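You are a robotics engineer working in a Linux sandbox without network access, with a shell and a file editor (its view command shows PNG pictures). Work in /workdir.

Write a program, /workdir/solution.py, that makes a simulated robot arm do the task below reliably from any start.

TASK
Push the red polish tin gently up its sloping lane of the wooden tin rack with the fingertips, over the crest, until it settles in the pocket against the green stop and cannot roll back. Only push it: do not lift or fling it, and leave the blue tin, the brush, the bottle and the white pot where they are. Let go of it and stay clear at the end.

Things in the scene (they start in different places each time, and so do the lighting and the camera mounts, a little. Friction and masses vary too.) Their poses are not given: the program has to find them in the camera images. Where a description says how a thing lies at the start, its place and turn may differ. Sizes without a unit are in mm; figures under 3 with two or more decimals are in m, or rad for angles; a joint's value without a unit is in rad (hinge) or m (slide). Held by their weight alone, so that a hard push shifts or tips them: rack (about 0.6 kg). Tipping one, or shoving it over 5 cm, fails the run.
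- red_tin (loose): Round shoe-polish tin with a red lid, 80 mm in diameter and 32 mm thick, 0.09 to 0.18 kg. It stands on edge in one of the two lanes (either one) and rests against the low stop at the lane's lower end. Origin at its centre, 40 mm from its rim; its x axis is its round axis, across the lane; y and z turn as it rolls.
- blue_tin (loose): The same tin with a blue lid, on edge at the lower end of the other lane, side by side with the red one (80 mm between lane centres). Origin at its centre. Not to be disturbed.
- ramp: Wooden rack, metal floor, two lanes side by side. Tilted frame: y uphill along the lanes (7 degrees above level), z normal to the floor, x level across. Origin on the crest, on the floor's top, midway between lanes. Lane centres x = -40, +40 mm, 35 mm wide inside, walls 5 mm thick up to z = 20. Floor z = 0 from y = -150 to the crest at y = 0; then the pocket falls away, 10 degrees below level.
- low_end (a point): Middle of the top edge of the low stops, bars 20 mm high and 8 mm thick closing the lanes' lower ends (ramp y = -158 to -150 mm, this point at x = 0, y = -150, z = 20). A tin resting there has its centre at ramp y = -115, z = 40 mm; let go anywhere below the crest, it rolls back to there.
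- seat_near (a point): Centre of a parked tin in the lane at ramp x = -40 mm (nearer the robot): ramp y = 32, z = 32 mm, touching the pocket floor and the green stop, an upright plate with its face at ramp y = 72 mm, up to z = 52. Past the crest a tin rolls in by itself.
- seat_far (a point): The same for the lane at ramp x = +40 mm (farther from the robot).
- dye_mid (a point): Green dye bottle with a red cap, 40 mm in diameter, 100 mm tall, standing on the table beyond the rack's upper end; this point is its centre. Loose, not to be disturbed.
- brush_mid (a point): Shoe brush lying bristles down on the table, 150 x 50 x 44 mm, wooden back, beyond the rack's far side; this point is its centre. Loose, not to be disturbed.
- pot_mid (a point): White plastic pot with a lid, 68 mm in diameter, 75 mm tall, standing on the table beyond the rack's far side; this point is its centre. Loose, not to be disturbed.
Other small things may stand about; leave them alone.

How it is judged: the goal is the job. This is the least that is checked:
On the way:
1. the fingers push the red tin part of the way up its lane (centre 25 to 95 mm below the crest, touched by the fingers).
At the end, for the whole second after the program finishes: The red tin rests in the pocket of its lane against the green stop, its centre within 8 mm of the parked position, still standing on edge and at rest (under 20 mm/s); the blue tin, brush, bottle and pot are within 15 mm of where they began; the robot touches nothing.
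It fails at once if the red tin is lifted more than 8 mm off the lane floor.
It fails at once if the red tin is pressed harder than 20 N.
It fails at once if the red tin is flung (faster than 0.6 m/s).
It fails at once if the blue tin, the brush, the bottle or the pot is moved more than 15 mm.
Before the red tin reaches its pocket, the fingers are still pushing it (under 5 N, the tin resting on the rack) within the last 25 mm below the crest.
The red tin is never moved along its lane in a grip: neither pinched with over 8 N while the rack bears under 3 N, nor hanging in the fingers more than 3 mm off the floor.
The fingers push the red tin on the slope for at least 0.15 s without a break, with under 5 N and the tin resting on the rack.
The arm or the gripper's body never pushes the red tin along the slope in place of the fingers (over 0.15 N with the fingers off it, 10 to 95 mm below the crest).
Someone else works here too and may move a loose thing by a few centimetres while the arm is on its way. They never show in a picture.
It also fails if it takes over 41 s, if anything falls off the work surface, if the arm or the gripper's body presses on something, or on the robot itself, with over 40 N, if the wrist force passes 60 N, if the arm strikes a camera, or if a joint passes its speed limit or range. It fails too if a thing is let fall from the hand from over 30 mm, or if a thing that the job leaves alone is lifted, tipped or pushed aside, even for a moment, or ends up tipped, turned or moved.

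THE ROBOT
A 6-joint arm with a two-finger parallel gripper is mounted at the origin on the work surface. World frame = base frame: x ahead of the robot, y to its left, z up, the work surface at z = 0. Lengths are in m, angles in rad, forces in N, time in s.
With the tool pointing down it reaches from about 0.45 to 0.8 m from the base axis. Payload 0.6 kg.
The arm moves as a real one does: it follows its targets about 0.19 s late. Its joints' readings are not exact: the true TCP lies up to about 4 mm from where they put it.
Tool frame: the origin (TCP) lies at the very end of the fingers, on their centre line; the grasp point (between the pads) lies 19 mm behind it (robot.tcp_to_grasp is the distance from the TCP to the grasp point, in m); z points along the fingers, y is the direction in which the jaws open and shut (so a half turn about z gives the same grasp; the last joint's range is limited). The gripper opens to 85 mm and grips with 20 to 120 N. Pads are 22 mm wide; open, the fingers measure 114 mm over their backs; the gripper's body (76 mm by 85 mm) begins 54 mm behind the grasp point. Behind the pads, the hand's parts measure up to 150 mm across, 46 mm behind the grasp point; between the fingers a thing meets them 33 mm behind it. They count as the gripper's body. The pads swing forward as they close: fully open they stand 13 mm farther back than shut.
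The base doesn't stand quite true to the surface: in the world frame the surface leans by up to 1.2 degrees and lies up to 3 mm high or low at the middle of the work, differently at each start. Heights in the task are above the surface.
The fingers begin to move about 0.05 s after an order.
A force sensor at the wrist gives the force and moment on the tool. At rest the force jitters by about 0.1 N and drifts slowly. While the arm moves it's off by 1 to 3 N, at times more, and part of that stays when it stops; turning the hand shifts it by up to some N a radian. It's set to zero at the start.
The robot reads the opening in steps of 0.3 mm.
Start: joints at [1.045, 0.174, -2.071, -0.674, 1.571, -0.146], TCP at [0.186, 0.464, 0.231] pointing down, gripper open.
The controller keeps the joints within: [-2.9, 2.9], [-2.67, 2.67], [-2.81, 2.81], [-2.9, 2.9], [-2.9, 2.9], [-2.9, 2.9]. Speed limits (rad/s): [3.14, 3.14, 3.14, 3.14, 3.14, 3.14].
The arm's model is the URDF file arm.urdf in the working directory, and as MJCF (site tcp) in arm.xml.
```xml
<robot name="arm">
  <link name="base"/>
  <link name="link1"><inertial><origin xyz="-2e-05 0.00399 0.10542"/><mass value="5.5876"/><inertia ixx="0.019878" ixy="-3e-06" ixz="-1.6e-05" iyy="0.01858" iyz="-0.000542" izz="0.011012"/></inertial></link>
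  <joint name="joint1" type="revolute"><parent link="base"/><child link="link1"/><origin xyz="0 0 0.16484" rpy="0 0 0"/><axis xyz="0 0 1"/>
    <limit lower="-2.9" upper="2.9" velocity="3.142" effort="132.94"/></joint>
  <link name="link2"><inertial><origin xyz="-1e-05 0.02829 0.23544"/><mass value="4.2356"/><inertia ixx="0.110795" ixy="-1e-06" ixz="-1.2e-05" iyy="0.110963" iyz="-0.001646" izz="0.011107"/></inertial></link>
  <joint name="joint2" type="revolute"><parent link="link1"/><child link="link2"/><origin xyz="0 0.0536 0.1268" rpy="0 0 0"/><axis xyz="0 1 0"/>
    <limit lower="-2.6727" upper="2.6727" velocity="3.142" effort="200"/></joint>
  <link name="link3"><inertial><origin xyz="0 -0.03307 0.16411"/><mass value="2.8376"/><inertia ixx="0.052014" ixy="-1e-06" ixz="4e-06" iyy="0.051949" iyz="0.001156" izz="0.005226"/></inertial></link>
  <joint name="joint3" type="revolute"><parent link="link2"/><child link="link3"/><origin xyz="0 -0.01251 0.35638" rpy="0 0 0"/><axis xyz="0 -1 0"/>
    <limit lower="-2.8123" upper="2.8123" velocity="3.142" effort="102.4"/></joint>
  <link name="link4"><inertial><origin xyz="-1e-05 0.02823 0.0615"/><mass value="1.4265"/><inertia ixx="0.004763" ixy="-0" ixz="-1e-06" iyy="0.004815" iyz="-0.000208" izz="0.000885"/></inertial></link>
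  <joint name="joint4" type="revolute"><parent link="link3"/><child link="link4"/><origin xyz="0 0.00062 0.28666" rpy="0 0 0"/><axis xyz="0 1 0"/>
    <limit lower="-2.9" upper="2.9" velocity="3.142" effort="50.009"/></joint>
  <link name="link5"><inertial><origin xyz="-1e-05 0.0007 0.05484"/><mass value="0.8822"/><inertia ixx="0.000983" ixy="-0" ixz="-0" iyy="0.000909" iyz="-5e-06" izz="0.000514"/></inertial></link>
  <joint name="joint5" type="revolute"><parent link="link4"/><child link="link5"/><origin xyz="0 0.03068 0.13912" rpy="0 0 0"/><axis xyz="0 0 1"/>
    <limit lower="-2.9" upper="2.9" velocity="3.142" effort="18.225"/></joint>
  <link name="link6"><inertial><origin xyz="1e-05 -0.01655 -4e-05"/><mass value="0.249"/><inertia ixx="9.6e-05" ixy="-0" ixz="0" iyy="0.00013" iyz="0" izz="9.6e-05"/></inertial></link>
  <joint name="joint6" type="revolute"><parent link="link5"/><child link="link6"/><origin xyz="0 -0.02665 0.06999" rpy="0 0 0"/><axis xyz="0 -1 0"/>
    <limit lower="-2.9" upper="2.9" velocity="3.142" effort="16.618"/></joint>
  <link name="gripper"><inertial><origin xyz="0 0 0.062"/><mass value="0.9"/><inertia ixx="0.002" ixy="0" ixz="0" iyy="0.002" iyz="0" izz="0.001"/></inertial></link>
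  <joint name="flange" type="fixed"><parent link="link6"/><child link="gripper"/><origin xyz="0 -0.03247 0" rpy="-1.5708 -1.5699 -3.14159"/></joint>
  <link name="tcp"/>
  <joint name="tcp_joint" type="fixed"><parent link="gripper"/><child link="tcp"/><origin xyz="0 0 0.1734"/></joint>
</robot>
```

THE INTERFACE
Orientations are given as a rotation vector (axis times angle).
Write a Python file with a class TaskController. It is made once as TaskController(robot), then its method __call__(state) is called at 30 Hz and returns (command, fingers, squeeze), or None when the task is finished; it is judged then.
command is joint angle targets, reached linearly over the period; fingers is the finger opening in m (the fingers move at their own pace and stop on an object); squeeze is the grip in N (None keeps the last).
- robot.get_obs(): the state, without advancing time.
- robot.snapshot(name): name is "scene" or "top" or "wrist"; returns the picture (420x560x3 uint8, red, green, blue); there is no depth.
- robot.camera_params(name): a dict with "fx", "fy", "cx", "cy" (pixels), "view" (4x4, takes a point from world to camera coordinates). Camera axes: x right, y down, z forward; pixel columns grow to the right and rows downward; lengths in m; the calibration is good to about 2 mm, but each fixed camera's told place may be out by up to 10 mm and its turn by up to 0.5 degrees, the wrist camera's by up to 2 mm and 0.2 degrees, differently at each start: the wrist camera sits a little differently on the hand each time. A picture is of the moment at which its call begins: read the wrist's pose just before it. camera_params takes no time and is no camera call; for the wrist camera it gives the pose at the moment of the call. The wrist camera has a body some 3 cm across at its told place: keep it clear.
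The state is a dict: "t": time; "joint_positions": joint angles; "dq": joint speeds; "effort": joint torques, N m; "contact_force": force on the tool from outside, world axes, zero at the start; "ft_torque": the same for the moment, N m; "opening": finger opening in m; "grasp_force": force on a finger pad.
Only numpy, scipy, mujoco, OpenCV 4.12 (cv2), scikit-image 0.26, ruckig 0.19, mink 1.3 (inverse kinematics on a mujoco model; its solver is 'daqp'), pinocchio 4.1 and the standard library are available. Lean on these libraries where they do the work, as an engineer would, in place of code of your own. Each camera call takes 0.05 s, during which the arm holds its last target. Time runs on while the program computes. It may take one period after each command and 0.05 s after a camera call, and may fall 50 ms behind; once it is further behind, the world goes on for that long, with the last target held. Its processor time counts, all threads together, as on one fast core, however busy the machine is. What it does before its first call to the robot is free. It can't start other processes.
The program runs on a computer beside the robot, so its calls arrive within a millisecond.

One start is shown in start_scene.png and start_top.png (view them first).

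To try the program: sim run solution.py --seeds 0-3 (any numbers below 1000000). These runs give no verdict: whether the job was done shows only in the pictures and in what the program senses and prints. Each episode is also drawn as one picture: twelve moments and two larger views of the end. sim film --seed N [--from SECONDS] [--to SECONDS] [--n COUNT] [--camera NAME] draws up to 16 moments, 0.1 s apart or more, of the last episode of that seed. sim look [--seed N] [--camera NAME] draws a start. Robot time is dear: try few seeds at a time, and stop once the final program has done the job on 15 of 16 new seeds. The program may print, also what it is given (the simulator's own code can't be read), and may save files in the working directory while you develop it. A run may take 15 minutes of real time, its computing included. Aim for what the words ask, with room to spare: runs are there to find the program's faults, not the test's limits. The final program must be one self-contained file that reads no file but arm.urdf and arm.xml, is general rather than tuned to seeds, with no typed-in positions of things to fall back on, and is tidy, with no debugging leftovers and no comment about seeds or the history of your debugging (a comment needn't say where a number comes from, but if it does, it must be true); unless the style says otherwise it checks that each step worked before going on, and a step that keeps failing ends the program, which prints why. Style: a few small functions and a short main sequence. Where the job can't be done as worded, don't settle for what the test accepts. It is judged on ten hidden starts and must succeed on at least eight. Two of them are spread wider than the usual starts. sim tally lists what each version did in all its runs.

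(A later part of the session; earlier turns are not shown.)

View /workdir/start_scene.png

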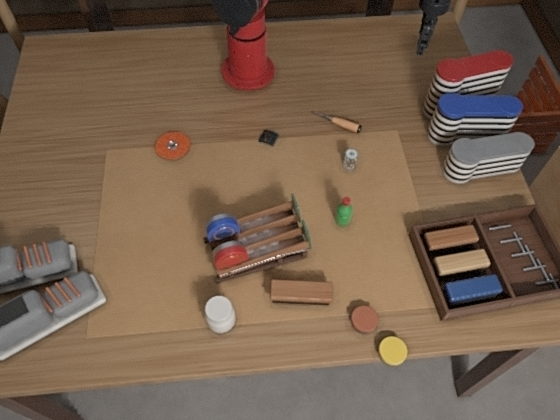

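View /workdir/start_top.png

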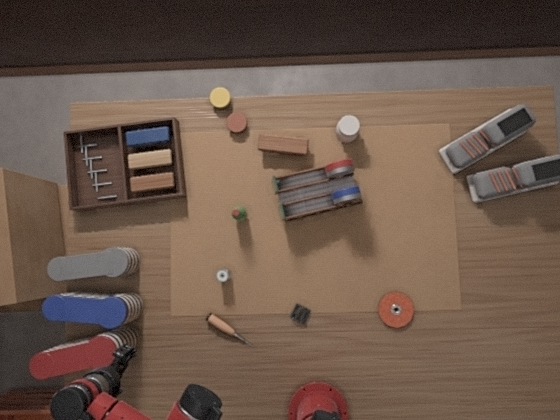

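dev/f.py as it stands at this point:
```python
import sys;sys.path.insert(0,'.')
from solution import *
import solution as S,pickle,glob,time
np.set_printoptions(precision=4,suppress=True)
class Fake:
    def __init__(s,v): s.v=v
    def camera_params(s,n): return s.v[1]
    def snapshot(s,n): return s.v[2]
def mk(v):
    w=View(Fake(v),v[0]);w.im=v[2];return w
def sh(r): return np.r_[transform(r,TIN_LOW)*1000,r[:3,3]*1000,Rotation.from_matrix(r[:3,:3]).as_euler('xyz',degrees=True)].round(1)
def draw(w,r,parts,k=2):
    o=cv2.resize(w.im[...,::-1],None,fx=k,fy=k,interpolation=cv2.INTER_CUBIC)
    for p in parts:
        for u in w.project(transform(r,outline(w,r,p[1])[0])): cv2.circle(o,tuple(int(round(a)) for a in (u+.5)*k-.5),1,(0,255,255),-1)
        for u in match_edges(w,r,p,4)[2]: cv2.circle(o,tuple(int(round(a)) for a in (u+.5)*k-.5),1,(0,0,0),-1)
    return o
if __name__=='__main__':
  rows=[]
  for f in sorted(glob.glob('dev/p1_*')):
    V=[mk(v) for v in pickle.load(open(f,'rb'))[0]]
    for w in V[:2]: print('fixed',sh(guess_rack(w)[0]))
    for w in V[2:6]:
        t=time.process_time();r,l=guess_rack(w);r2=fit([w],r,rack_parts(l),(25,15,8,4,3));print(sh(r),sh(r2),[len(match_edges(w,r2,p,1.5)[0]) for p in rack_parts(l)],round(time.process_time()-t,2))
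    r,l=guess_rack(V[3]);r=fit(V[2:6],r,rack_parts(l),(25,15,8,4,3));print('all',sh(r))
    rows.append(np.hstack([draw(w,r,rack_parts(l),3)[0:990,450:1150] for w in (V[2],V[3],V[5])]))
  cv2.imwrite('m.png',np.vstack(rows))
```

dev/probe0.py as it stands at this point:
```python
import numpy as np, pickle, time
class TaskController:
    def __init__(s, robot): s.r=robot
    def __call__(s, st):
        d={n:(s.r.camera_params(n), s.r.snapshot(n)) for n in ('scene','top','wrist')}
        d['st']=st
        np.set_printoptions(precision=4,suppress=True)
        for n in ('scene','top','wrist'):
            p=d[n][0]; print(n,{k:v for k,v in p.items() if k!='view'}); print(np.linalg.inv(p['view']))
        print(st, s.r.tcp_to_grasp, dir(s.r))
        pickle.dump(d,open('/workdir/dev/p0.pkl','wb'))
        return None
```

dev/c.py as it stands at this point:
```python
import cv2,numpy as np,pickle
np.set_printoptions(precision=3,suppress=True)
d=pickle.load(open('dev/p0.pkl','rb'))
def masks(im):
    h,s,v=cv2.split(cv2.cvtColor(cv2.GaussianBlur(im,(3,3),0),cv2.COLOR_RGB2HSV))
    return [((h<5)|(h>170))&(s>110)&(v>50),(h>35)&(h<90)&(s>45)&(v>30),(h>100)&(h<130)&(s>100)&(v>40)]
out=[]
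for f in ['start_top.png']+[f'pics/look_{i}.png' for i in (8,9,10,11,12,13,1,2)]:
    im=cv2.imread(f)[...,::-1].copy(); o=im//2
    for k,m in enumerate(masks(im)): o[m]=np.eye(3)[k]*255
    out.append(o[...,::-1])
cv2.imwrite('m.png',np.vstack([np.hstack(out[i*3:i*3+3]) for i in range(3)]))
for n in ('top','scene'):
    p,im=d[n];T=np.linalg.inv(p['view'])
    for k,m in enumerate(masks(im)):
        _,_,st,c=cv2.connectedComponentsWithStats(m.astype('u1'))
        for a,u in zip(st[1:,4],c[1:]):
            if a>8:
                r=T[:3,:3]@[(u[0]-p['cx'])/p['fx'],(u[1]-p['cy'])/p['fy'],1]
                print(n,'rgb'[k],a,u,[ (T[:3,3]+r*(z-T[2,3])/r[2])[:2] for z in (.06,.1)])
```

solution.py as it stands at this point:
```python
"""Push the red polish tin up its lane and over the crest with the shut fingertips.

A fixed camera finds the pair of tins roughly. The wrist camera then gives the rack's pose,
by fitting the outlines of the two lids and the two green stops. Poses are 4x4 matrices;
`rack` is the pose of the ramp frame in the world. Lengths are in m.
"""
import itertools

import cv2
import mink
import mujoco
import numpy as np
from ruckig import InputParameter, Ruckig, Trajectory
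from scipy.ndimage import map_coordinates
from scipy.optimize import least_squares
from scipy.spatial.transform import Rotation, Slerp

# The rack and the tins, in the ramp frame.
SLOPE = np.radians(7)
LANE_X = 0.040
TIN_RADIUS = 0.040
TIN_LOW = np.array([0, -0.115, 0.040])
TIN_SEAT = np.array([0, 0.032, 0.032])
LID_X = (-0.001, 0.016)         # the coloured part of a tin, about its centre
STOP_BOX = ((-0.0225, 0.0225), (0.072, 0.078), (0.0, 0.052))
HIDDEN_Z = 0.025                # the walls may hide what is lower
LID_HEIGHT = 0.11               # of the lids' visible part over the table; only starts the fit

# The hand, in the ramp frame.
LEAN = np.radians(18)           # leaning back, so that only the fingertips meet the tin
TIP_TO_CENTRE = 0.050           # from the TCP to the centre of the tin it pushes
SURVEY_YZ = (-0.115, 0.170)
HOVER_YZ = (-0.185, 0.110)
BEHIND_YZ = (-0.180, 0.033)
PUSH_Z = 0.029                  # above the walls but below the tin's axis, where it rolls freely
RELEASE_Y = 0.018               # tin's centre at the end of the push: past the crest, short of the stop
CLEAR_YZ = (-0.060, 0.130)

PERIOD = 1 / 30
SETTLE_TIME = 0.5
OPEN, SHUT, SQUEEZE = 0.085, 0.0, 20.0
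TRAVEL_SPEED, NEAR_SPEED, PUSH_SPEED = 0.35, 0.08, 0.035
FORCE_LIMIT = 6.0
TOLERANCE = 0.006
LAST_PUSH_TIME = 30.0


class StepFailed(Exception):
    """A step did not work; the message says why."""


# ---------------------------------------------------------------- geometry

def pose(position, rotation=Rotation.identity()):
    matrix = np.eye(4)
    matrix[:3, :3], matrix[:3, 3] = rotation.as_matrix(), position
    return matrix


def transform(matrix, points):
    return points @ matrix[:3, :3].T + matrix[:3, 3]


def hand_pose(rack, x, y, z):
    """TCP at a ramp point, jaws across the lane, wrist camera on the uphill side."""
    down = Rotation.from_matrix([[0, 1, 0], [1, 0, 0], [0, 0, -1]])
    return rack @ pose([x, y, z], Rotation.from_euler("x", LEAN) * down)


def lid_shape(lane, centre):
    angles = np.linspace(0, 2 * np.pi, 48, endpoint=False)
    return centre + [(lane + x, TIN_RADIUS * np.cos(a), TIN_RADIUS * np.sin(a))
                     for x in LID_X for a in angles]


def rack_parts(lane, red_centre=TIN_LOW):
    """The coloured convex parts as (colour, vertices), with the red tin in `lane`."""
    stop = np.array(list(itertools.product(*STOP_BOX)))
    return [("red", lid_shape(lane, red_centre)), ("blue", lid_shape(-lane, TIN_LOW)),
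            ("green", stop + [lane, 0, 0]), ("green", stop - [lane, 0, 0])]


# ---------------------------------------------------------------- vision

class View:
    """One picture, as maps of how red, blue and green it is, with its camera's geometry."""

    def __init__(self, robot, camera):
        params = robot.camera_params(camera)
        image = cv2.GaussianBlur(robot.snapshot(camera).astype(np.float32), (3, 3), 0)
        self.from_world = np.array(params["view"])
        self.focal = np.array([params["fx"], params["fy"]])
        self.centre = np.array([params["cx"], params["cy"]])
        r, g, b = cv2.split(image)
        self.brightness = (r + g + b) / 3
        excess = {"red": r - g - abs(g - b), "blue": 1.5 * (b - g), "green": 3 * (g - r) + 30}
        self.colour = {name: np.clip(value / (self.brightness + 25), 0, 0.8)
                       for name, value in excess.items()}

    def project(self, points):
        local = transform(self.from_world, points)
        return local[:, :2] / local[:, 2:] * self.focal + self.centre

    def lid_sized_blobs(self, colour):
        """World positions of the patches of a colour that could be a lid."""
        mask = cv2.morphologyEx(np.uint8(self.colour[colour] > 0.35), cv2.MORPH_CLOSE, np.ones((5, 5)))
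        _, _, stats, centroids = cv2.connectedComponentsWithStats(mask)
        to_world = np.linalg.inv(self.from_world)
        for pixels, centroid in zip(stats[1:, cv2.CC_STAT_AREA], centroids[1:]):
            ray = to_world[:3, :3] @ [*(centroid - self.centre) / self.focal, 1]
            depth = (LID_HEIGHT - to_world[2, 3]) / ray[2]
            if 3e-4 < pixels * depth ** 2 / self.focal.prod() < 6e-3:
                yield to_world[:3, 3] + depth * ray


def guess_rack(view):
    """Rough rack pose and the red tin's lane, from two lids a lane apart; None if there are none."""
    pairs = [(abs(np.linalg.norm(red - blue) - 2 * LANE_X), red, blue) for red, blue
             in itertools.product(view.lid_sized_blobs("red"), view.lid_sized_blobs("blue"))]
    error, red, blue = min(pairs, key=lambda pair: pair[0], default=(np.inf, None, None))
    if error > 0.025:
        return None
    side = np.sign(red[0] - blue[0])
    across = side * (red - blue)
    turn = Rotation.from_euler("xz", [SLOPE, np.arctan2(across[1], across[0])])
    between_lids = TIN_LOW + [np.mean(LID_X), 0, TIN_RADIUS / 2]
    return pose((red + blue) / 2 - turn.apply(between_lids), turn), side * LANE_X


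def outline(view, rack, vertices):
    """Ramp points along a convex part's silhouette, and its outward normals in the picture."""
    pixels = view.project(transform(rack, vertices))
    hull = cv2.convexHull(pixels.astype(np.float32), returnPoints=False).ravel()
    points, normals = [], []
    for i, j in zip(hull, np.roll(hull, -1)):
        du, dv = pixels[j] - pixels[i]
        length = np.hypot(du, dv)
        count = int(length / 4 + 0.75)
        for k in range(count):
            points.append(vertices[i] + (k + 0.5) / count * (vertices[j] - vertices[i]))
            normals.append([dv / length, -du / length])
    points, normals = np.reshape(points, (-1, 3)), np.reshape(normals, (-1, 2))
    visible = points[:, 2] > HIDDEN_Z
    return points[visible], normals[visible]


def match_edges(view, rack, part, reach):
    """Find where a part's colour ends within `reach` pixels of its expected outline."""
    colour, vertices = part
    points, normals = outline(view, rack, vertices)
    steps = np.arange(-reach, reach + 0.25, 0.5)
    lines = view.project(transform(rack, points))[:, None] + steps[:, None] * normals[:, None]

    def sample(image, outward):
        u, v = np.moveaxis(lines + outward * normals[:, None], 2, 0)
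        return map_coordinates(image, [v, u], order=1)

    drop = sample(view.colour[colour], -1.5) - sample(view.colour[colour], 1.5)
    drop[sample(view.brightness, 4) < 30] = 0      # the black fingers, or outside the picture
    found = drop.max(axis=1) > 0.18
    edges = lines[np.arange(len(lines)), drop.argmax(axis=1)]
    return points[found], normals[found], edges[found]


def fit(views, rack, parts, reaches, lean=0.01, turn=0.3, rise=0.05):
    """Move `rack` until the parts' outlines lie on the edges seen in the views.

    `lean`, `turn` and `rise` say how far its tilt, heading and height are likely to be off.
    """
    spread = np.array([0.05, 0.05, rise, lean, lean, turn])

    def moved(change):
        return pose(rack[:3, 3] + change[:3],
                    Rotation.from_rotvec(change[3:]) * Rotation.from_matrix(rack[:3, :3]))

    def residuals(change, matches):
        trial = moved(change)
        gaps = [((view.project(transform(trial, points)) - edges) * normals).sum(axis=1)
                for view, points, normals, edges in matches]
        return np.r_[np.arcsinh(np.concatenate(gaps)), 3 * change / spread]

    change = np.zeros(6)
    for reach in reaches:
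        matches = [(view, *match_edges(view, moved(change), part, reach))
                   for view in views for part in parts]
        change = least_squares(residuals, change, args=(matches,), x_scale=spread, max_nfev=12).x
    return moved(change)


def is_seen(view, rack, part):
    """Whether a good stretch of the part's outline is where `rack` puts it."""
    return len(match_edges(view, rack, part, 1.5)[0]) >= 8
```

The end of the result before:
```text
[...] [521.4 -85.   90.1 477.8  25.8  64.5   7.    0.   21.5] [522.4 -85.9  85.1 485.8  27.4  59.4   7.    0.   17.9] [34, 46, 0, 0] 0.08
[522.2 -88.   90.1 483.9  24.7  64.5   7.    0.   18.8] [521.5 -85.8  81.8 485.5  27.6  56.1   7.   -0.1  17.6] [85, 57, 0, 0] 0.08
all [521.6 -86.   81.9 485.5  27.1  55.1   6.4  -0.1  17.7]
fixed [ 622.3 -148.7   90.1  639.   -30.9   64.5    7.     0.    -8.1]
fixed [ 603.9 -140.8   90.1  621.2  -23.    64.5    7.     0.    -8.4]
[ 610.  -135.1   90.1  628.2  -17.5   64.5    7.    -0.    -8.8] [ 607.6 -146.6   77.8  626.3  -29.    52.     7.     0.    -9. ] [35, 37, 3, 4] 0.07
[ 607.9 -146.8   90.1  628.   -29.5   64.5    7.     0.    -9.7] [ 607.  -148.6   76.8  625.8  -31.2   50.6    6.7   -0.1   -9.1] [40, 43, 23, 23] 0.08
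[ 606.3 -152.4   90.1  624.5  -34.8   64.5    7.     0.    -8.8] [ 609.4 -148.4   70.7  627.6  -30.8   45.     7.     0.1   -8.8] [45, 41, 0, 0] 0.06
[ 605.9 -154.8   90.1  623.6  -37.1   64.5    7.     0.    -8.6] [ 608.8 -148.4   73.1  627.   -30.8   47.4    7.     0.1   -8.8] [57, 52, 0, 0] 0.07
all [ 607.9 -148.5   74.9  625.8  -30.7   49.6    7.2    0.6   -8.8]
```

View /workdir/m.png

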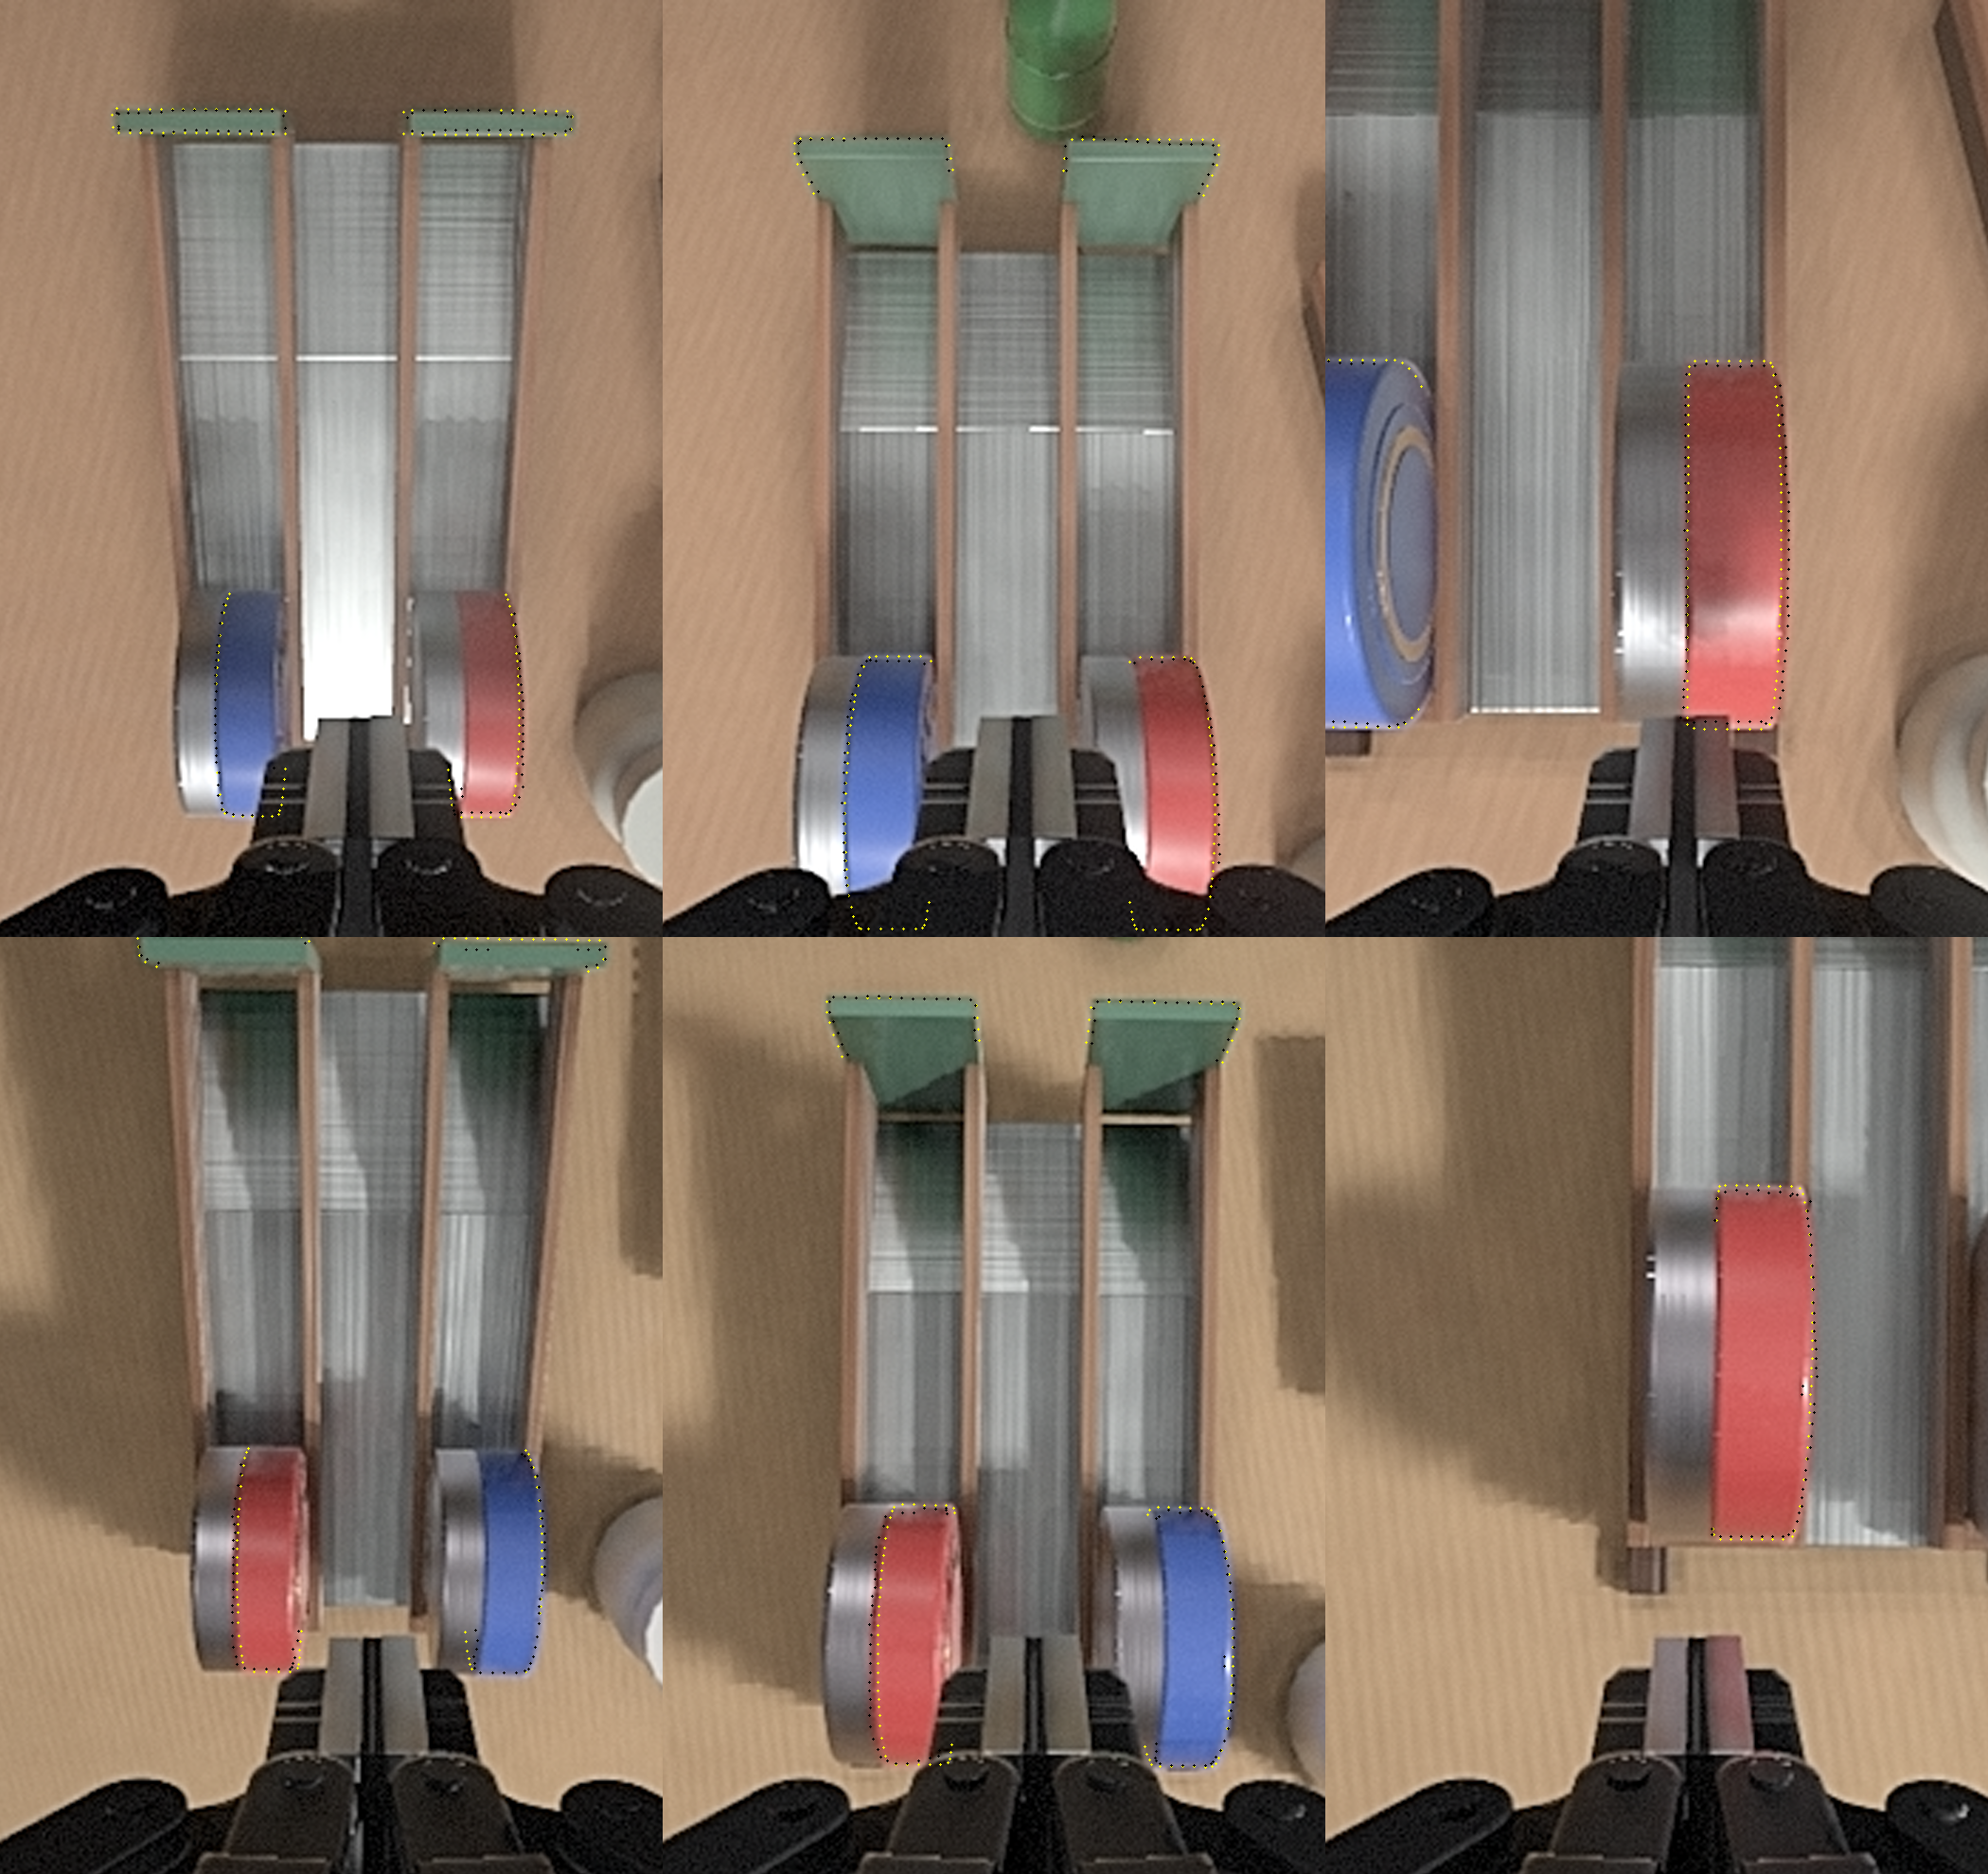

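```bash
cd /workdir; python - <<'E'
s=open('solution.py').read()
s=s[:s.index('def is_seen')]
s=s.replace('LID_HEIGHT = 0.11 ','LID_HEIGHT = 0.10 ').replace('SURVEY_YZ = (-0.115, 0.170)','SURVEY_YZ = (-0.090, 0.210)')
s=s.replace('''FORCE_LIMIT = 6.0
TOLERANCE = 0.006
LAST_PUSH_TIME = 30.0
''','''FORCE_LIMIT = 6.0               # N; the sensor itself is off by up to 3 N in motion
SEAT_TOLERANCE = 0.006
ATTEMPTS = 4
LAST_ATTEMPT_TIME = 23.0        # s; a later attempt would not finish in time
''')
s+='''def edges_agree(view, rack, part):
    """Whether a good stretch of a part's outline is where `rack` puts it."""
    return len(match_edges(view, rack, part, 1.5)[0]) >= 8


def lid_in_place(view, rack, part):
    """Whether a lid's colour fills its expected silhouette without spilling out of it."""
    colour, vertices = part
    hull = cv2.convexHull(np.int32(np.round(view.project(transform(rack, vertices)))))
    outside = cv2.fillConvexPoly(np.ones(view.brightness.shape, np.uint8), hull, 0)
    distance = cv2.distanceTransform(outside, cv2.DIST_L2, 3)[view.mask(colour)]
    inside = np.count_nonzero(distance == 0)
    spill = np.count_nonzero((distance > 10) & (distance < 60))
    return inside > 0.35 * np.count_nonzero(outside == 0) and spill < 0.08 * inside


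def is_parked(view, rack, lane):
    """Whether the red tin is seen in its pocket, against the stop."""
    lid = ("red", lid_shape(lane, TIN_SEAT))
    seen = fit([view], rack, [lid], (25, 10, 4), lean=0.001, turn=0.01, rise=0.001)
    return (np.linalg.norm(seen[:3, 3] - rack[:3, 3]) < SEAT_TOLERANCE
            and lid_in_place(view, seen, lid))


def find_rack(robot, cameras):
    """The first of the cameras' views that shows both tins, with a rough rack pose and the lane."""
    for camera in cameras:
        view = View(robot, camera)
        if guess := guess_rack(view):
            return view, *guess
    raise StepFailed(f"no red and blue tin side by side in the {' or '.join(cameras)} picture")


# ---------------------------------------------------------------- motion

class Arm:
    """Straight TCP moves, as generators of one command per period."""

    def __init__(self, robot):
        self.robot = robot
        self.target = mink.Configuration(mujoco.MjModel.from_xml_path("arm.xml"))
        self.task = mink.FrameTask("tcp", "site", position_cost=1.0, orientation_cost=0.3)
        self.limits = [mink.ConfigurationLimit(self.target.model, min_distance_from_limits=0.05)]
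        self.target.update(robot.get_obs()["joint_positions"])
        self.fingers = OPEN

    def tcp(self):
        return self.target.get_transform_frame_to_world("tcp", "site").as_matrix()

    def hold(self, seconds):
        for _ in range(round(seconds / PERIOD)):
            yield self.target.q, self.fingers, SQUEEZE

    def aim(self, goal):
        self.task.set_target(mink.SE3.from_matrix(goal))
        for _ in range(3):
            step = mink.solve_ik(self.target, [self.task], 1.0, "daqp", damping=1e-4, limits=self.limits)
            self.target.integrate_inplace(step, min(1.0, 0.025 / (abs(step).max() + 1e-9)))
        if np.linalg.norm(self.tcp()[:3, 3] - goal[:3, 3]) > 0.005:
            raise StepFailed("the hand's path is out of reach")

    def move(self, goal, speed, checks=(), settle=SETTLE_TIME):
        """Move to a pose, calling each of `checks` every period; they raise to stop the move."""
        start = self.tcp()
        shift = goal[:3, 3] - start[:3, 3]
        ends = Rotation.from_matrix([start[:3, :3], goal[:3, :3]])
        length = max(np.linalg.norm(shift), 0.3 * (ends[0].inv() * ends[1]).magnitude(), 1e-4)
        request, profile, turn = InputParameter(1), Trajectory(1), Slerp([0, 1], ends)
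        request.target_position, request.max_velocity = [length], [speed]
        request.max_acceleration, request.max_jerk = [2.5 * speed], [15 * speed]
        Ruckig(1).calculate(request, profile)
        for t in np.arange(PERIOD, profile.duration + settle + PERIOD, PERIOD):
            for check in checks:
                check()
            share = np.clip(profile.at_time(t)[0][0] / length, 0, 1)
            self.aim(pose(start[:3, 3] + share * shift, turn(share)))
            yield from self.hold(PERIOD)

    def rise(self):
        """Lift the hand straight up, clear of everything, and open it."""
        goal = self.tcp()
        goal[2, 3] = max(goal[2, 3], CLEAR_HEIGHT)
        yield from self.move(goal, 2 * NEAR_SPEED, settle=0.2)
        self.fingers = OPEN


def force_check(robot):
    """A check that fails once the hand is pressed harder than a gentle push would."""
    at_rest = robot.get_obs()["contact_force"]
    recent = collections.deque([np.zeros(3)] * 3, maxlen=3)

    def check():
        recent.append(robot.get_obs()["contact_force"] - at_rest)
        force = np.linalg.norm(np.mean(recent, axis=0))
        if force > FORCE_LIMIT:
            raise StepFailed(f"the hand met a force of {force:.1f} N")
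    return check


def tins_check(robot, rack, lane):
    """A check that looks every few periods, and fails if the tins have been moved."""
    periods = itertools.count()

    def check():
        if next(periods) % 6 == 0:
            view = View(robot, "wrist")
            if not all(lid_in_place(view, rack, lid) for lid in lids(lane)):
                raise StepFailed("the tins are no longer where they were measured")
    return check


# ---------------------------------------------------------------- the job

def survey(robot, arm):
    """Look down on the whole rack; returns the view, the rack's pose and the red tin's lane."""
    _, rack, lane = find_rack(robot, ("scene", "top", "wrist"))
    for _ in range(3):
        yield from arm.move(hand_pose(rack, 0, *SURVEY_YZ), TRAVEL_SPEED)
        view, rack, lane = find_rack(robot, ("wrist",))
        parts = lids(lane) + stops()
        rack = fit([view], rack, parts, (25, 15, 8, 4, 3))
        if all(edges_agree(view, rack, part) for part in parts):
            return view, rack, lane
    raise StepFailed("the tins and the green stops do not match the rack's shape")


def approach(robot, arm, overview, rack, lane):
    """Lower the shut fingers behind the red tin; returns the rack's pose, refined on the way."""
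    arm.fingers = SHUT
    yield from arm.move(hand_pose(rack, lane, *HOVER_YZ), TRAVEL_SPEED)
    tins_check(robot, rack, lane)()
    rack = fit([overview, View(robot, "wrist")], rack, lids(lane) + stops(), (8, 4, 3))
    yield from arm.move(hand_pose(rack, lane, *BEHIND_YZ), NEAR_SPEED,
                        [force_check(robot), tins_check(robot, rack, lane)])
    return rack


def push(robot, arm, rack, lane):
    """Roll the tin over the crest and see it settle; failing that, ease it back down."""
    try:
        for centre_y in (RELEASE_Y, TIN_SEAT[1] - 0.003):
            goal = hand_pose(rack, lane, centre_y - TIP_TO_CENTRE, PUSH_Z)
            yield from arm.move(goal, PUSH_SPEED, [force_check(robot)], settle=1.0)
            if is_parked(View(robot, "wrist"), rack, lane):
                return
        raise StepFailed("the red tin did not settle against the green stop")
    except StepFailed:
        yield from arm.move(hand_pose(rack, lane, *BEHIND_YZ), NEAR_SPEED, settle=0.2)
        raise


def withdraw(robot, arm, rack, lane):
    """Back away, open the hand and confirm that the tin stays parked."""
    yield from arm.move(hand_pose(rack, lane, *CLEAR_YZ), 2 * NEAR_SPEED, settle=0.2)
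    arm.fingers = OPEN
    yield from arm.hold(1.0)
    if not is_parked(View(robot, "wrist"), rack, lane):
        raise StepFailed("the red tin is not seen in its pocket after letting go")


def job(robot, arm):
    for _ in range(ATTEMPTS):
        try:
            overview, rack, lane = yield from survey(robot, arm)
            rack = yield from approach(robot, arm, overview, rack, lane)
            yield from push(robot, arm, rack, lane)
            yield from withdraw(robot, arm, rack, lane)
            print("Done: the red tin rests in its pocket.")
            return
        except StepFailed as reason:
            print(f"Attempt failed: {reason}.")
            yield from arm.rise()
        if robot.get_obs()["t"] > LAST_ATTEMPT_TIME:
            break
    print("Giving up: no attempts or no time left.")


class TaskController:
    def __init__(self, robot):
        self.commands = job(robot, Arm(robot))

    def __call__(self, state):
        return next(self.commands, None)
'''
a=s.index('def rack_parts');b=s.index('# ---------------------------------------------------------------- vision')
s=s[:a]+'''def lids(lane):
    """Both lids at the low end, the red one in `lane`, as convex parts: (colour, vertices)."""
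    return [("red", lid_shape(lane, TIN_LOW)), ("blue", lid_shape(-lane, TIN_LOW))]


def stops():
    corners = np.array(list(itertools.product(*STOP_BOX)))
    return [("green", corners + [x, 0, 0]) for x in (-LANE_X, LANE_X)]


'''+s[b:]
s=s.replace('import itertools','import collections\nimport itertools')
s=s.replace('CLEAR_YZ = (-0.060, 0.130)\n','CLEAR_YZ = (-0.055, 0.130)\nCLEAR_HEIGHT = 0.16             # over the table\n')
s=s.replace('''    def lid_sized_blobs''','''    def mask(self, colour):
        return (self.colour[colour] > 0.35) & (self.brightness > 30)

    def lid_sized_blobs''').replace('np.uint8(self.colour[colour] > 0.35)','np.uint8(self.mask(colour))')
open('solution.py','w').write(s)
E
cat > dev/tail.py <<'E'

import pickle as _p
_TC=TaskController; _V=[]; _F=[]; _fit=fit
def fit(*a,**k):
    r=_fit(*a,**k); _F.append((len(_V),a[1],r,a[2][0][1][:,0].mean())); return r
class _R:
    def __init__(s,r): s.r=r; s.get_obs=r.get_obs
    def camera_params(s,n): s.p=s.r.camera_params(n); return s.p
    def snapshot(s,n):
        st=s.r.get_obs(); im=s.r.snapshot(n); _V.append((n,s.p,im,st)); return im
class TaskController(_TC):
    def __init__(s,r): super().__init__(_R(r)); s.L=[]
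    def __call__(s,st):
        c=super().__call__(st); s.L.append((st,c))
        if c is None:
            n='/workdir/dev/r_%d.pkl'%(int(_V[0][2].sum())%100000); print(n); _p.dump((_V,s.L,_F),open(n,'wb'))
        return c
E
cat > dev/ik.py <<'E'
import sys;sys.path.insert(0,'.')
from solution import *
class R:
    def get_obs(s): return {'joint_positions':np.array([1.045, 0.174, -2.071, -0.674, 1.571, -0.146])}
for x in (.42,.55,.72):
  for y in (-.15,.15):
    for yaw in (-40,0,40):
        r=pose([x,y,.052],Rotation.from_euler('xz',[7,yaw],degrees=True));a=Arm(R());l=.04*np.sign(x-.5);Q=[]
        try:
            for g,v in ((hand_pose(r,0,*SURVEY_YZ),.35),(hand_pose(r,l,*HOVER_YZ),.35),(hand_pose(r,l,*BEHIND_YZ),.08),(hand_pose(r,l,-.03,.03),.08),(hand_pose(r,l,*CLEAR_YZ),.16)):
                for c in a.move(g,v,settle=0): Q.append(c[0])
        except StepFailed as e: print(e,len(Q))
        Q=np.array(Q);print(x,y,yaw,'v',(abs(np.diff(Q,axis=0)).max()*30).round(2),Q.min(0).round(2),Q.max(0).round(2))
E
python dev/ik.py
cat > dev/g.py <<'E'
import sys;sys.path.insert(0,'dev')
from f import *
d=pickle.load(open('dev/p0.pkl','rb'))
for n,fs in (('scene',['start_scene.png']+[f'pics/look_{i}.png' for i in range(1,7)]),('top',['start_top.png']+[f'pics/look_{i}.png' for i in range(8,14)])):
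    for f in fs:
        w=mk((n,d[n][0],cv2.imread(f)[...,::-1]));g=guess_rack(w)
        print(n,sh(g[0]),g[1],np.sort([np.linalg.norm(a-b) for a in w.lid_sized_blobs('red') for b in w.lid_sized_blobs('blue')])[:4])
for f in sorted(glob.glob('dev/p1_*')):
    V=[mk(v) for v in pickle.load(open(f,'rb'))[0]]
    r,l=guess_rack(V[3]);r=fit(V[3:4],r,lids(l)+stops(),(25,15,8,4,3))
    for w in V[4:6]:
        for ax in (0,1): print(ax,[int(all(lid_in_place(w,r@pose(np.eye(3)[ax]*k/1000),p) for p in lids(l))) for k in range(-30,31,5)])
E
python dev/g.py
```

```text
0.42 -0.15 -40 v 1.6 [-1.23 -0.74 -2.72 -1.64  1.57 -2.15] [ 1.04  0.6  -2.07 -0.44  2.   -0.15]
0.42 -0.15 0 v 1.52 [-0.99 -0.48 -2.6  -0.82  1.57 -2.6 ] [ 1.04  0.62 -1.71 -0.05  1.87 -0.15]
the hand's path is out of reach 76
0.42 -0.15 40 v 1.64 [-0.61 -0.29 -2.46 -0.76  1.57 -2.85] [ 1.04  0.45 -1.35  0.18  1.78 -0.15]
the hand's path is out of reach 64
0.42 0.15 -40 v 1.43 [-0.34 -0.43 -2.76 -1.06  1.57 -1.19] [ 1.04  0.17 -2.07 -0.67  1.98 -0.15]
0.42 0.15 0 v 1.46 [-0.54 -0.23 -2.67 -1.62  1.57 -2.16] [ 1.04  0.59 -2.07 -0.43  2.   -0.15]
0.42 0.15 40 v 1.77 [-0.3  -0.06 -2.32 -0.81  1.57 -2.61] [ 1.04  0.63 -1.7  -0.05  1.87 -0.15]
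0.55 -0.15 -40 v 1.22 [-0.93 -0.36 -2.63 -1.22  1.57 -1.83] [ 1.04  0.77 -1.97 -0.6   2.01 -0.15]
0.55 -0.15 0 v 1.28 [-0.74 -0.25 -2.5  -0.81  1.57 -2.37] [ 1.04  0.95 -1.1   0.01  1.94 -0.15]
the hand's path is out of reach 105
0.55 -0.15 40 v 2.25 [-0.52 -0.13 -2.37 -0.76  1.57 -2.82] [ 1.04  1.23 -0.12  0.64  1.78 -0.15]
0.55 0.15 -40 v 1.02 [-0.44 -0.06 -2.57 -1.97  1.57 -1.28] [ 1.04  0.87 -2.07 -0.67  1.99 -0.15]
0.55 0.15 0 v 1.19 [-0.36 -0.02 -2.37 -1.04  1.57 -1.97] [ 1.04  0.76 -1.78 -0.44  2.01 -0.15]
0.55 0.15 40 v 1.53 [-0.16  0.06 -2.23 -0.77  1.57 -2.48] [ 1.04  1.04 -0.86  0.13  1.9  -0.15]
0.72 -0.15 -40 v 1.05 [-0.73 -0.11 -2.47 -0.93  1.57 -1.6 ] [ 1.04  1.04 -1.32 -0.54  2.01 -0.15]
the hand's path is out of reach 107
0.72 -0.15 0 v 2.16 [-0.58 -0.06 -2.38 -0.81  1.57 -2.19] [ 1.04  1.28  0.    0.55  1.94 -0.15]
the hand's path is out of reach 75
0.72 -0.15 40 v 2.25 [-0.34  0.   -2.28 -0.75  1.57 -2.46] [ 1.04  0.87 -0.69  0.31  1.79 -0.15]
0.72 0.15 -40 v 0.82 [-0.31  0.08 -2.31 -1.46  1.57 -1.14] [ 1.04  1.03 -1.54 -0.67  1.97 -0.15]
0.72 0.15 0 v 1.27 [-0.28  0.1  -2.23 -0.85  1.57 -1.88] [ 1.04  1.1  -0.97 -0.2   2.01 -0.15]
the hand's path is out of reach 63
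0.72 0.15 40 v 2.25 [-0.04  0.13 -2.15 -0.75  1.57 -2.2 ] [ 1.04  0.87 -0.74  0.21  1.87 -0.15]
scene [658.7 -80.3  80.1 638.6  37.   54.5   7.    0.    9.7] 0.04 [0.0825 0.2913 0.5639 0.6366]
scene [ 573.8 -129.9   80.1  614.5  -18.    54.5    7.     0.   -20. ] 0.04 [0.0822 0.219  0.6504 0.6536]
scene [524.8 -96.3  80.1 483.6  15.4  54.5   7.    0.   20.2] 0.04 [0.0841 0.1852 0.2905 0.4826]
scene [ 547.1 -175.6   80.1  580.9  -61.5   54.5    7.     0.   -16.5] 0.04 [0.0826 0.1776 0.6513 0.7175]
scene [ 583.  -212.8   80.1  576.5  -94.    54.5    7.     0.     3.1] 0.04 [0.0827 0.2068 0.6502 0.7055]
scene [573.1 -48.1  80.1 608.8  65.4  54.5   7.    0.  -17.5] 0.04 [0.0821 0.2547 0.5659 0.8312]
scene [ 593.8 -138.8   80.1  611.2  -21.1   54.5    7.     0.    -8.4] -0.04 [0.0788 0.3136 0.6634 0.8475]
top [ 682.2 -115.8   80.1  655.7    0.2   54.5    7.     0.    12.9] 0.04 [0.0812 0.3528 0.5544 0.7596]
top [ 586.9 -130.3   80.1  627.8  -18.5   54.5    7.     0.   -20.1] 0.04 [0.0809 0.2704 0.6452 0.7156]
top [524.2 -81.9  80.1 483.9  30.1  54.5   7.    0.   19.8] 0.04 [0.0794 0.2278 0.5718 0.6311]
top [ 564.2 -190.4   80.1  602.8  -77.8   54.5    7.     0.   -18.9] 0.04 [0.0788 0.2309 0.7006 0.7344]
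top [ 608.4 -250.3   80.1  607.8 -131.3   54.5    7.     0.     0.3] 0.04 [0.0788 0.2596 0.7018 0.8351]
top [557.2 -51.3  80.1 594.   61.9  54.5   7.    0.  -18. ] 0.04 [0.0782 0.2902 0.5396 0.6178]
top [ 620.7 -144.6   80.1  637.3  -26.8   54.5    7.     0.    -8. ] -0.04 [0.0799 0.3591 0.6486 0.7752]
0 [0, 0, 0, 0, 0, 1, 1, 1, 0, 0, 0, 0, 0]
1 [0, 0, 0, 0, 1, 1, 1, 1, 1, 1, 0, 0, 0]
0 [0, 0, 0, 0, 0, 1, 1, 1, 0, 0, 0, 0, 0]
1 [0, 0, 0, 0, 1, 1, 1, 1, 1, 0, 0, 0, 0]
0 [0, 0, 0, 0, 0, 1, 1, 1, 1, 0, 0, 0, 0]
1 [0, 0, 0, 1, 1, 1, 1, 1, 1, 0, 0, 0, 0]
0 [0, 0, 0, 0, 0, 1, 1, 1, 0, 0, 0, 0, 0]
1 [0, 0, 0, 0, 1, 1, 1, 1, 1, 0, 0, 0, 0]
```

```bash
cd /workdir; cat > dev/ik2.py <<'E'
import sys;sys.path.insert(0,'.')
from solution import *
class R:
    def get_obs(s): return {'joint_positions':np.array([0, 0.374, -1.871, -0.674, 1.571, -1.5])}
a=Arm(R());down = Rotation.from_matrix([[0, 1, 0], [1, 0, 0], [0, 0, -1]])
def q3(g):
    a.target.update(R().get_obs()['joint_positions'])
    for i in range(30):
        try: a.aim(g);ok=1
        except StepFailed: ok=0
    return '%5.2f/%5.2f'%tuple(a.target.q[[2,5]]) if ok else '     --    '
P=[(0,-.09,.21,18),(0,-.02,.19,0),(0,.01,.18,-7),(.04,-.185,.11,18),(.04,-.185,.10,12),(.04,-.18,.033,18),(.04,-.18,.033,12),(.04,-.055,.13,18),(.04,-.055,.10,12)]
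print(P)
for x in (.45,.6,.66,.72):
  for y in (-.15,0):
    for yaw in (0,20,32):
        r=pose([x,y,.052],Rotation.from_euler('xz',[7,yaw],degrees=True))
        print('%.2f %5.2f %2d'%(x,y,yaw),*[q3(r@pose(p[:3],Rotation.from_euler('x',p[3],degrees=True)*down)) for p in P],sep=' | ')
E
python dev/ik2.py
```

```bash
cd /workdir; for s in $(seq 100 129); do sim look --seed $s; done > dev/looks.txt; cat > dev/g2.py <<'E'
import sys;sys.path.insert(0,'dev')
from f import *
d=pickle.load(open('dev/p0.pkl','rb'))
for s,l in enumerate(open('dev/looks.txt'),100):
    w=mk(('scene',d['scene'][0],cv2.imread(l.split()[-1])[...,::-1]));g=guess_rack(w)
    print(s,sh(g[0]),g[1],np.sort([np.linalg.norm(a-b) for a in w.lid_sized_blobs('red') for b in w.lid_sized_blobs('blue')])[:2],w.im.mean((0,1)).round())
E
python dev/g2.py
```

```text
[(0, -0.09, 0.21, 18), (0, -0.02, 0.19, 0), (0, 0.01, 0.18, -7), (0.04, -0.185, 0.11, 18), (0.04, -0.185, 0.1, 12), (0.04, -0.18, 0.033, 18), (0.04, -0.18, 0.033, 12), (0.04, -0.055, 0.13, 18), (0.04, -0.055, 0.1, 12)]
0.45 -0.15  0 | -1.63/-2.43 | -2.03/-2.18 | -2.14/-2.07 | -1.48/-2.47 | -1.59/-2.42 | -1.59/-2.45 | -1.68/-2.41 | -1.77/-2.32 | -1.89/-2.26
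0.45 -0.15 20 | -1.38/-2.67 | -1.95/-2.49 | -2.13/-2.41 | -1.16/-2.68 | -1.32/-2.64 | -1.30/-2.67 | -1.43/-2.63 | -1.59/-2.58 | -1.75/-2.53
0.45 -0.15 32 | -1.26/-2.80 | -1.91/-2.68 | -2.12/-2.62 | -0.99/-2.79 | -1.19/-2.77 | -1.16/-2.79 | -1.31/-2.76 | -1.51/-2.72 | -1.69/-2.69
0.45  0.00  0 | -1.95/-2.21 | -2.18/-1.89 | -2.22/-1.76 | -1.88/-2.29 | -1.95/-2.23 | -1.97/-2.27 | -2.03/-2.21 | -2.06/-2.08 | -2.14/-2.02
0.45  0.00 20 | -1.69/-2.46 | -2.09/-2.22 | -2.21/-2.11 | -1.55/-2.50 | -1.66/-2.46 | -1.66/-2.49 | -1.75/-2.44 | -1.84/-2.36 | -1.97/-2.30
0.45  0.00 32 | -1.55/-2.61 | -2.05/-2.41 | -2.20/-2.31 | -1.37/-2.62 | -1.51/-2.59 | -1.50/-2.61 | -1.61/-2.58 | -1.74/-2.51 | -1.88/-2.46
0.60 -0.15  0 | -1.13/-2.27 | -1.53/-2.04 | -1.63/-1.95 | -0.84/-2.32 | -0.99/-2.28 | -0.97/-2.31 | -1.08/-2.26 | -1.22/-2.18 | -1.34/-2.13
0.60 -0.15 20 | -0.66/-2.54 | -1.42/-2.37 | -1.62/-2.30 |      --     | -0.34/-2.53 | -0.22/-2.55 | -0.59/-2.52 | -0.92/-2.47 | -1.12/-2.42
0.60 -0.15 32 | -0.21/-2.70 | -1.37/-2.56 | -1.61/-2.50 |      --     |      --     |      --     | -0.00/-2.66 | -0.74/-2.63 | -1.01/-2.59
0.60  0.00  0 | -1.48/-2.07 | -1.68/-1.81 | -1.72/-1.71 | -1.32/-2.15 | -1.40/-2.10 | -1.41/-2.13 | -1.46/-2.08 | -1.52/-1.97 | -1.59/-1.92
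0.60  0.00 20 | -1.10/-2.36 | -1.57/-2.15 | -1.70/-2.06 | -0.78/-2.41 | -0.95/-2.36 | -0.94/-2.39 | -1.06/-2.35 | -1.23/-2.28 | -1.36/-2.23
0.60  0.00 32 | -0.84/-2.52 | -1.51/-2.34 | -1.69/-2.27 | -0.26/-2.55 | -0.64/-2.51 | -0.59/-2.54 | -0.80/-2.50 | -1.06/-2.44 | -1.24/-2.40
0.66 -0.15  0 | -0.82/-2.22 | -1.27/-2.00 | -1.38/-1.92 | -0.30/-2.27 | -0.58/-2.23 | -0.56/-2.26 | -0.71/-2.22 | -0.90/-2.14 | -1.04/-2.09
0.66 -0.15 20 |      --     | -1.14/-2.33 | -1.36/-2.27 |      --     |      --     |      --     |      --     | -0.40/-2.43 | -0.74/-2.39
0.66 -0.15 32 |      --     | -1.07/-2.53 | -1.35/-2.47 |      --     |      --     |      --     |      --     | -0.01/-2.59 | -0.56/-2.56
0.66  0.00  0 | -1.23/-2.03 | -1.44/-1.79 | -1.47/-1.70 | -1.02/-2.11 | -1.11/-2.06 | -1.11/-2.09 | -1.18/-2.04 | -1.24/-1.94 | -1.31/-1.89
0.66  0.00 20 | -0.72/-2.33 | -1.31/-2.13 | -1.45/-2.05 |  0.01/-2.37 | -0.43/-2.33 | -0.39/-2.36 | -0.62/-2.32 | -0.87/-2.25 | -1.04/-2.20
0.66  0.00 32 | -0.19/-2.50 | -1.24/-2.32 | -1.44/-2.25 |      --     |      --     |      --     |  0.02/-2.47 | -0.62/-2.42 | -0.88/-2.38
0.72 -0.15  0 | -0.23/-2.17 | -0.95/-1.97 | -1.08/-1.89 |      --     |      --     |      --     |      --     | -0.38/-2.10 | -0.61/-2.05
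0.72 -0.15 20 |      --     | -0.77/-2.30 | -1.06/-2.24 |      --     |      --     |      --     |      --     |      --     |      --    
0.72 -0.15 32 |      --     | -0.67/-2.50 | -1.04/-2.44 |      --     |      --     |      --     |      --     |      --     |      --    
0.72  0.00  0 | -0.91/-1.99 | -1.14/-1.77 | -1.18/-1.69 | -0.59/-2.07 | -0.71/-2.03 | -0.72/-2.05 | -0.80/-2.01 | -0.89/-1.91 | -0.97/-1.87
0.72  0.00 20 |      --     | -0.98/-2.11 | -1.16/-2.04 |      --     |      --     |      --     |      --     | -0.19/-2.23 | -0.58/-2.18
0.72  0.00 32 |      --     | -0.89/-2.31 | -1.14/-2.24 |      --     |      --     |      --     |      --     |      --     | -0.18/-2.36
```

```text
100 [551.1 -88.8  80.1 586.1  25.   54.5   7.    0.  -17.1] -0.04 [0.0757 0.2378] [115.  95.  79.]
101 [588.4  20.9  80.1 587.5 139.9  54.5   7.    0.    0.4] 0.04 [0.0793 0.292 ] [117.  98.  80.]
102 [523.7  41.9  80.1 536.4 160.2  54.5   7.    0.   -6.1] 0.04 [0.0791 0.3071] [121.  98.  80.]
103 [ 599.3 -168.1   80.1  567.3  -53.4   54.5    7.     0.    15.6] -0.04 [0.0788 0.2867] [117.  95.  77.]
104 [516.4  15.5  80.1 548.7 130.1  54.5   7.    0.  -15.7] -0.04 [0.0786 0.3178] [118.  98.  80.]
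105 [534.5  -9.1  80.1 536.9 109.8  54.5   7.    0.   -1.1] 0.04 [0.081  0.2385] [118.  97.  80.]
106 [548.  -52.1  80.1 547.8  66.9  54.5   7.    0.    0.1] -0.04 [0.0798 0.3071] [120.  97.  79.]
107 [469.  -83.7  80.1 451.2  34.   54.5   7.   -0.    8.6] 0.04 [0.0824 0.1574] [120.  98.  81.]
108 [652.5 -34.3  80.1 671.5  83.2  54.5   7.    0.   -9.2] 0.04 [0.0802 0.3228] [116.  97.  79.]
109 [492.4 -70.6  80.1 511.4  46.9  54.5   7.    0.   -9.2] -0.04 [0.0782 0.2259] [118.  94.  77.]
110 [ 543.8 -138.9   80.1  539.4  -20.    54.5    7.     0.     2.1] -0.04 [0.0781 0.2417] [115.  93.  76.]
111 [ 615.8 -188.4   80.1  609.6  -69.5   54.5    7.     0.     3. ] -0.04 [0.079  0.3234] [120.  97.  79.]
112 [473.8   7.1  80.1 518.9 117.2  54.5   7.    0.  -22.3] -0.04 [0.08   0.2679] [120.  97.  79.]
113 [ 575.5 -119.3   80.1  572.9   -0.3   54.5    7.     0.     1.3] 0.04 [0.0794 0.1885] [117.  97.  80.]
114 [ 542.4 -224.5   80.1  523.4 -107.    54.5    7.     0.     9.2] -0.04 [0.078  0.2285] [119.  98.  81.]
115 [ 622.9 -171.9   80.1  594.6  -56.3   54.5    7.     0.    13.7] 0.04 [0.079  0.2112] [119.  96.  79.]
116 [642.3 -25.3  80.1 607.9  88.6  54.5   7.    0.   16.8] 0.04 [0.0803 0.2726] [120.  98.  81.]
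117 [ 621.6 -231.7   80.1  636.3 -113.6   54.5    7.     0.    -7.1] 0.04 [0.082  0.2286] [122.  99.  79.]
118 [590.8 -71.9  80.1 622.5  42.8  54.5   7.    0.  -15.4] 0.04 [0.0841 0.2604] [118.  95.  77.]
119 [454.3 -73.7  80.1 487.9  40.5  54.5   7.    0.  -16.4] -0.04 [0.0795 0.1965] [117.  96.  79.]
120 [547.2 -71.1  80.1 530.9  46.7  54.5   7.    0.    7.9] -0.04 [0.0782 0.2866] [118.  98.  80.]
121 [ 587.  -193.3   80.1  587.8  -74.3   54.5    7.     0.    -0.4] 0.04 [0.083  0.2099] [122.  99.  80.]
122 [ 642.4 -100.7   80.1  669.8   15.1   54.5    7.     0.   -13.3] -0.04 [0.0777 0.3239] [124.  99.  82.]
123 [617.2 -48.5  80.1 636.4  69.   54.5   7.    0.   -9.3] 0.04 [0.0798 0.2755] [116.  95.  78.]
124 [540.4  18.8  80.1 519.7 136.   54.5   7.    0.   10. ] -0.04 [0.077  0.3205] [120.  97.  79.]
125 [560.2  28.4  80.1 588.1 144.1  54.5   7.    0.  -13.6] 0.04 [0.081  0.2846] [119.  98.  81.]
126 [624.9  83.5  80.1 584.3 195.4  54.5   7.   -0.   19.9] -0.04 [0.0793 0.4607] [119.  97.  79.]
127 [ 524.5 -200.4   80.1  488.7  -86.9   54.5    7.     0.    17.5] -0.04 [0.0749 0.6408] [121.  98.  81.]
128 [475.6 -86.7  80.1 485.1  31.9  54.5   7.    0.   -4.6] -0.04 [0.0796 0.2146] [116.  97.  78.]
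129 [ 541.  -150.4   80.1  509.9  -35.5   54.5    7.     0.    15.2] 0.04 [0.0819 0.1622] [120.  98.  80.]
```

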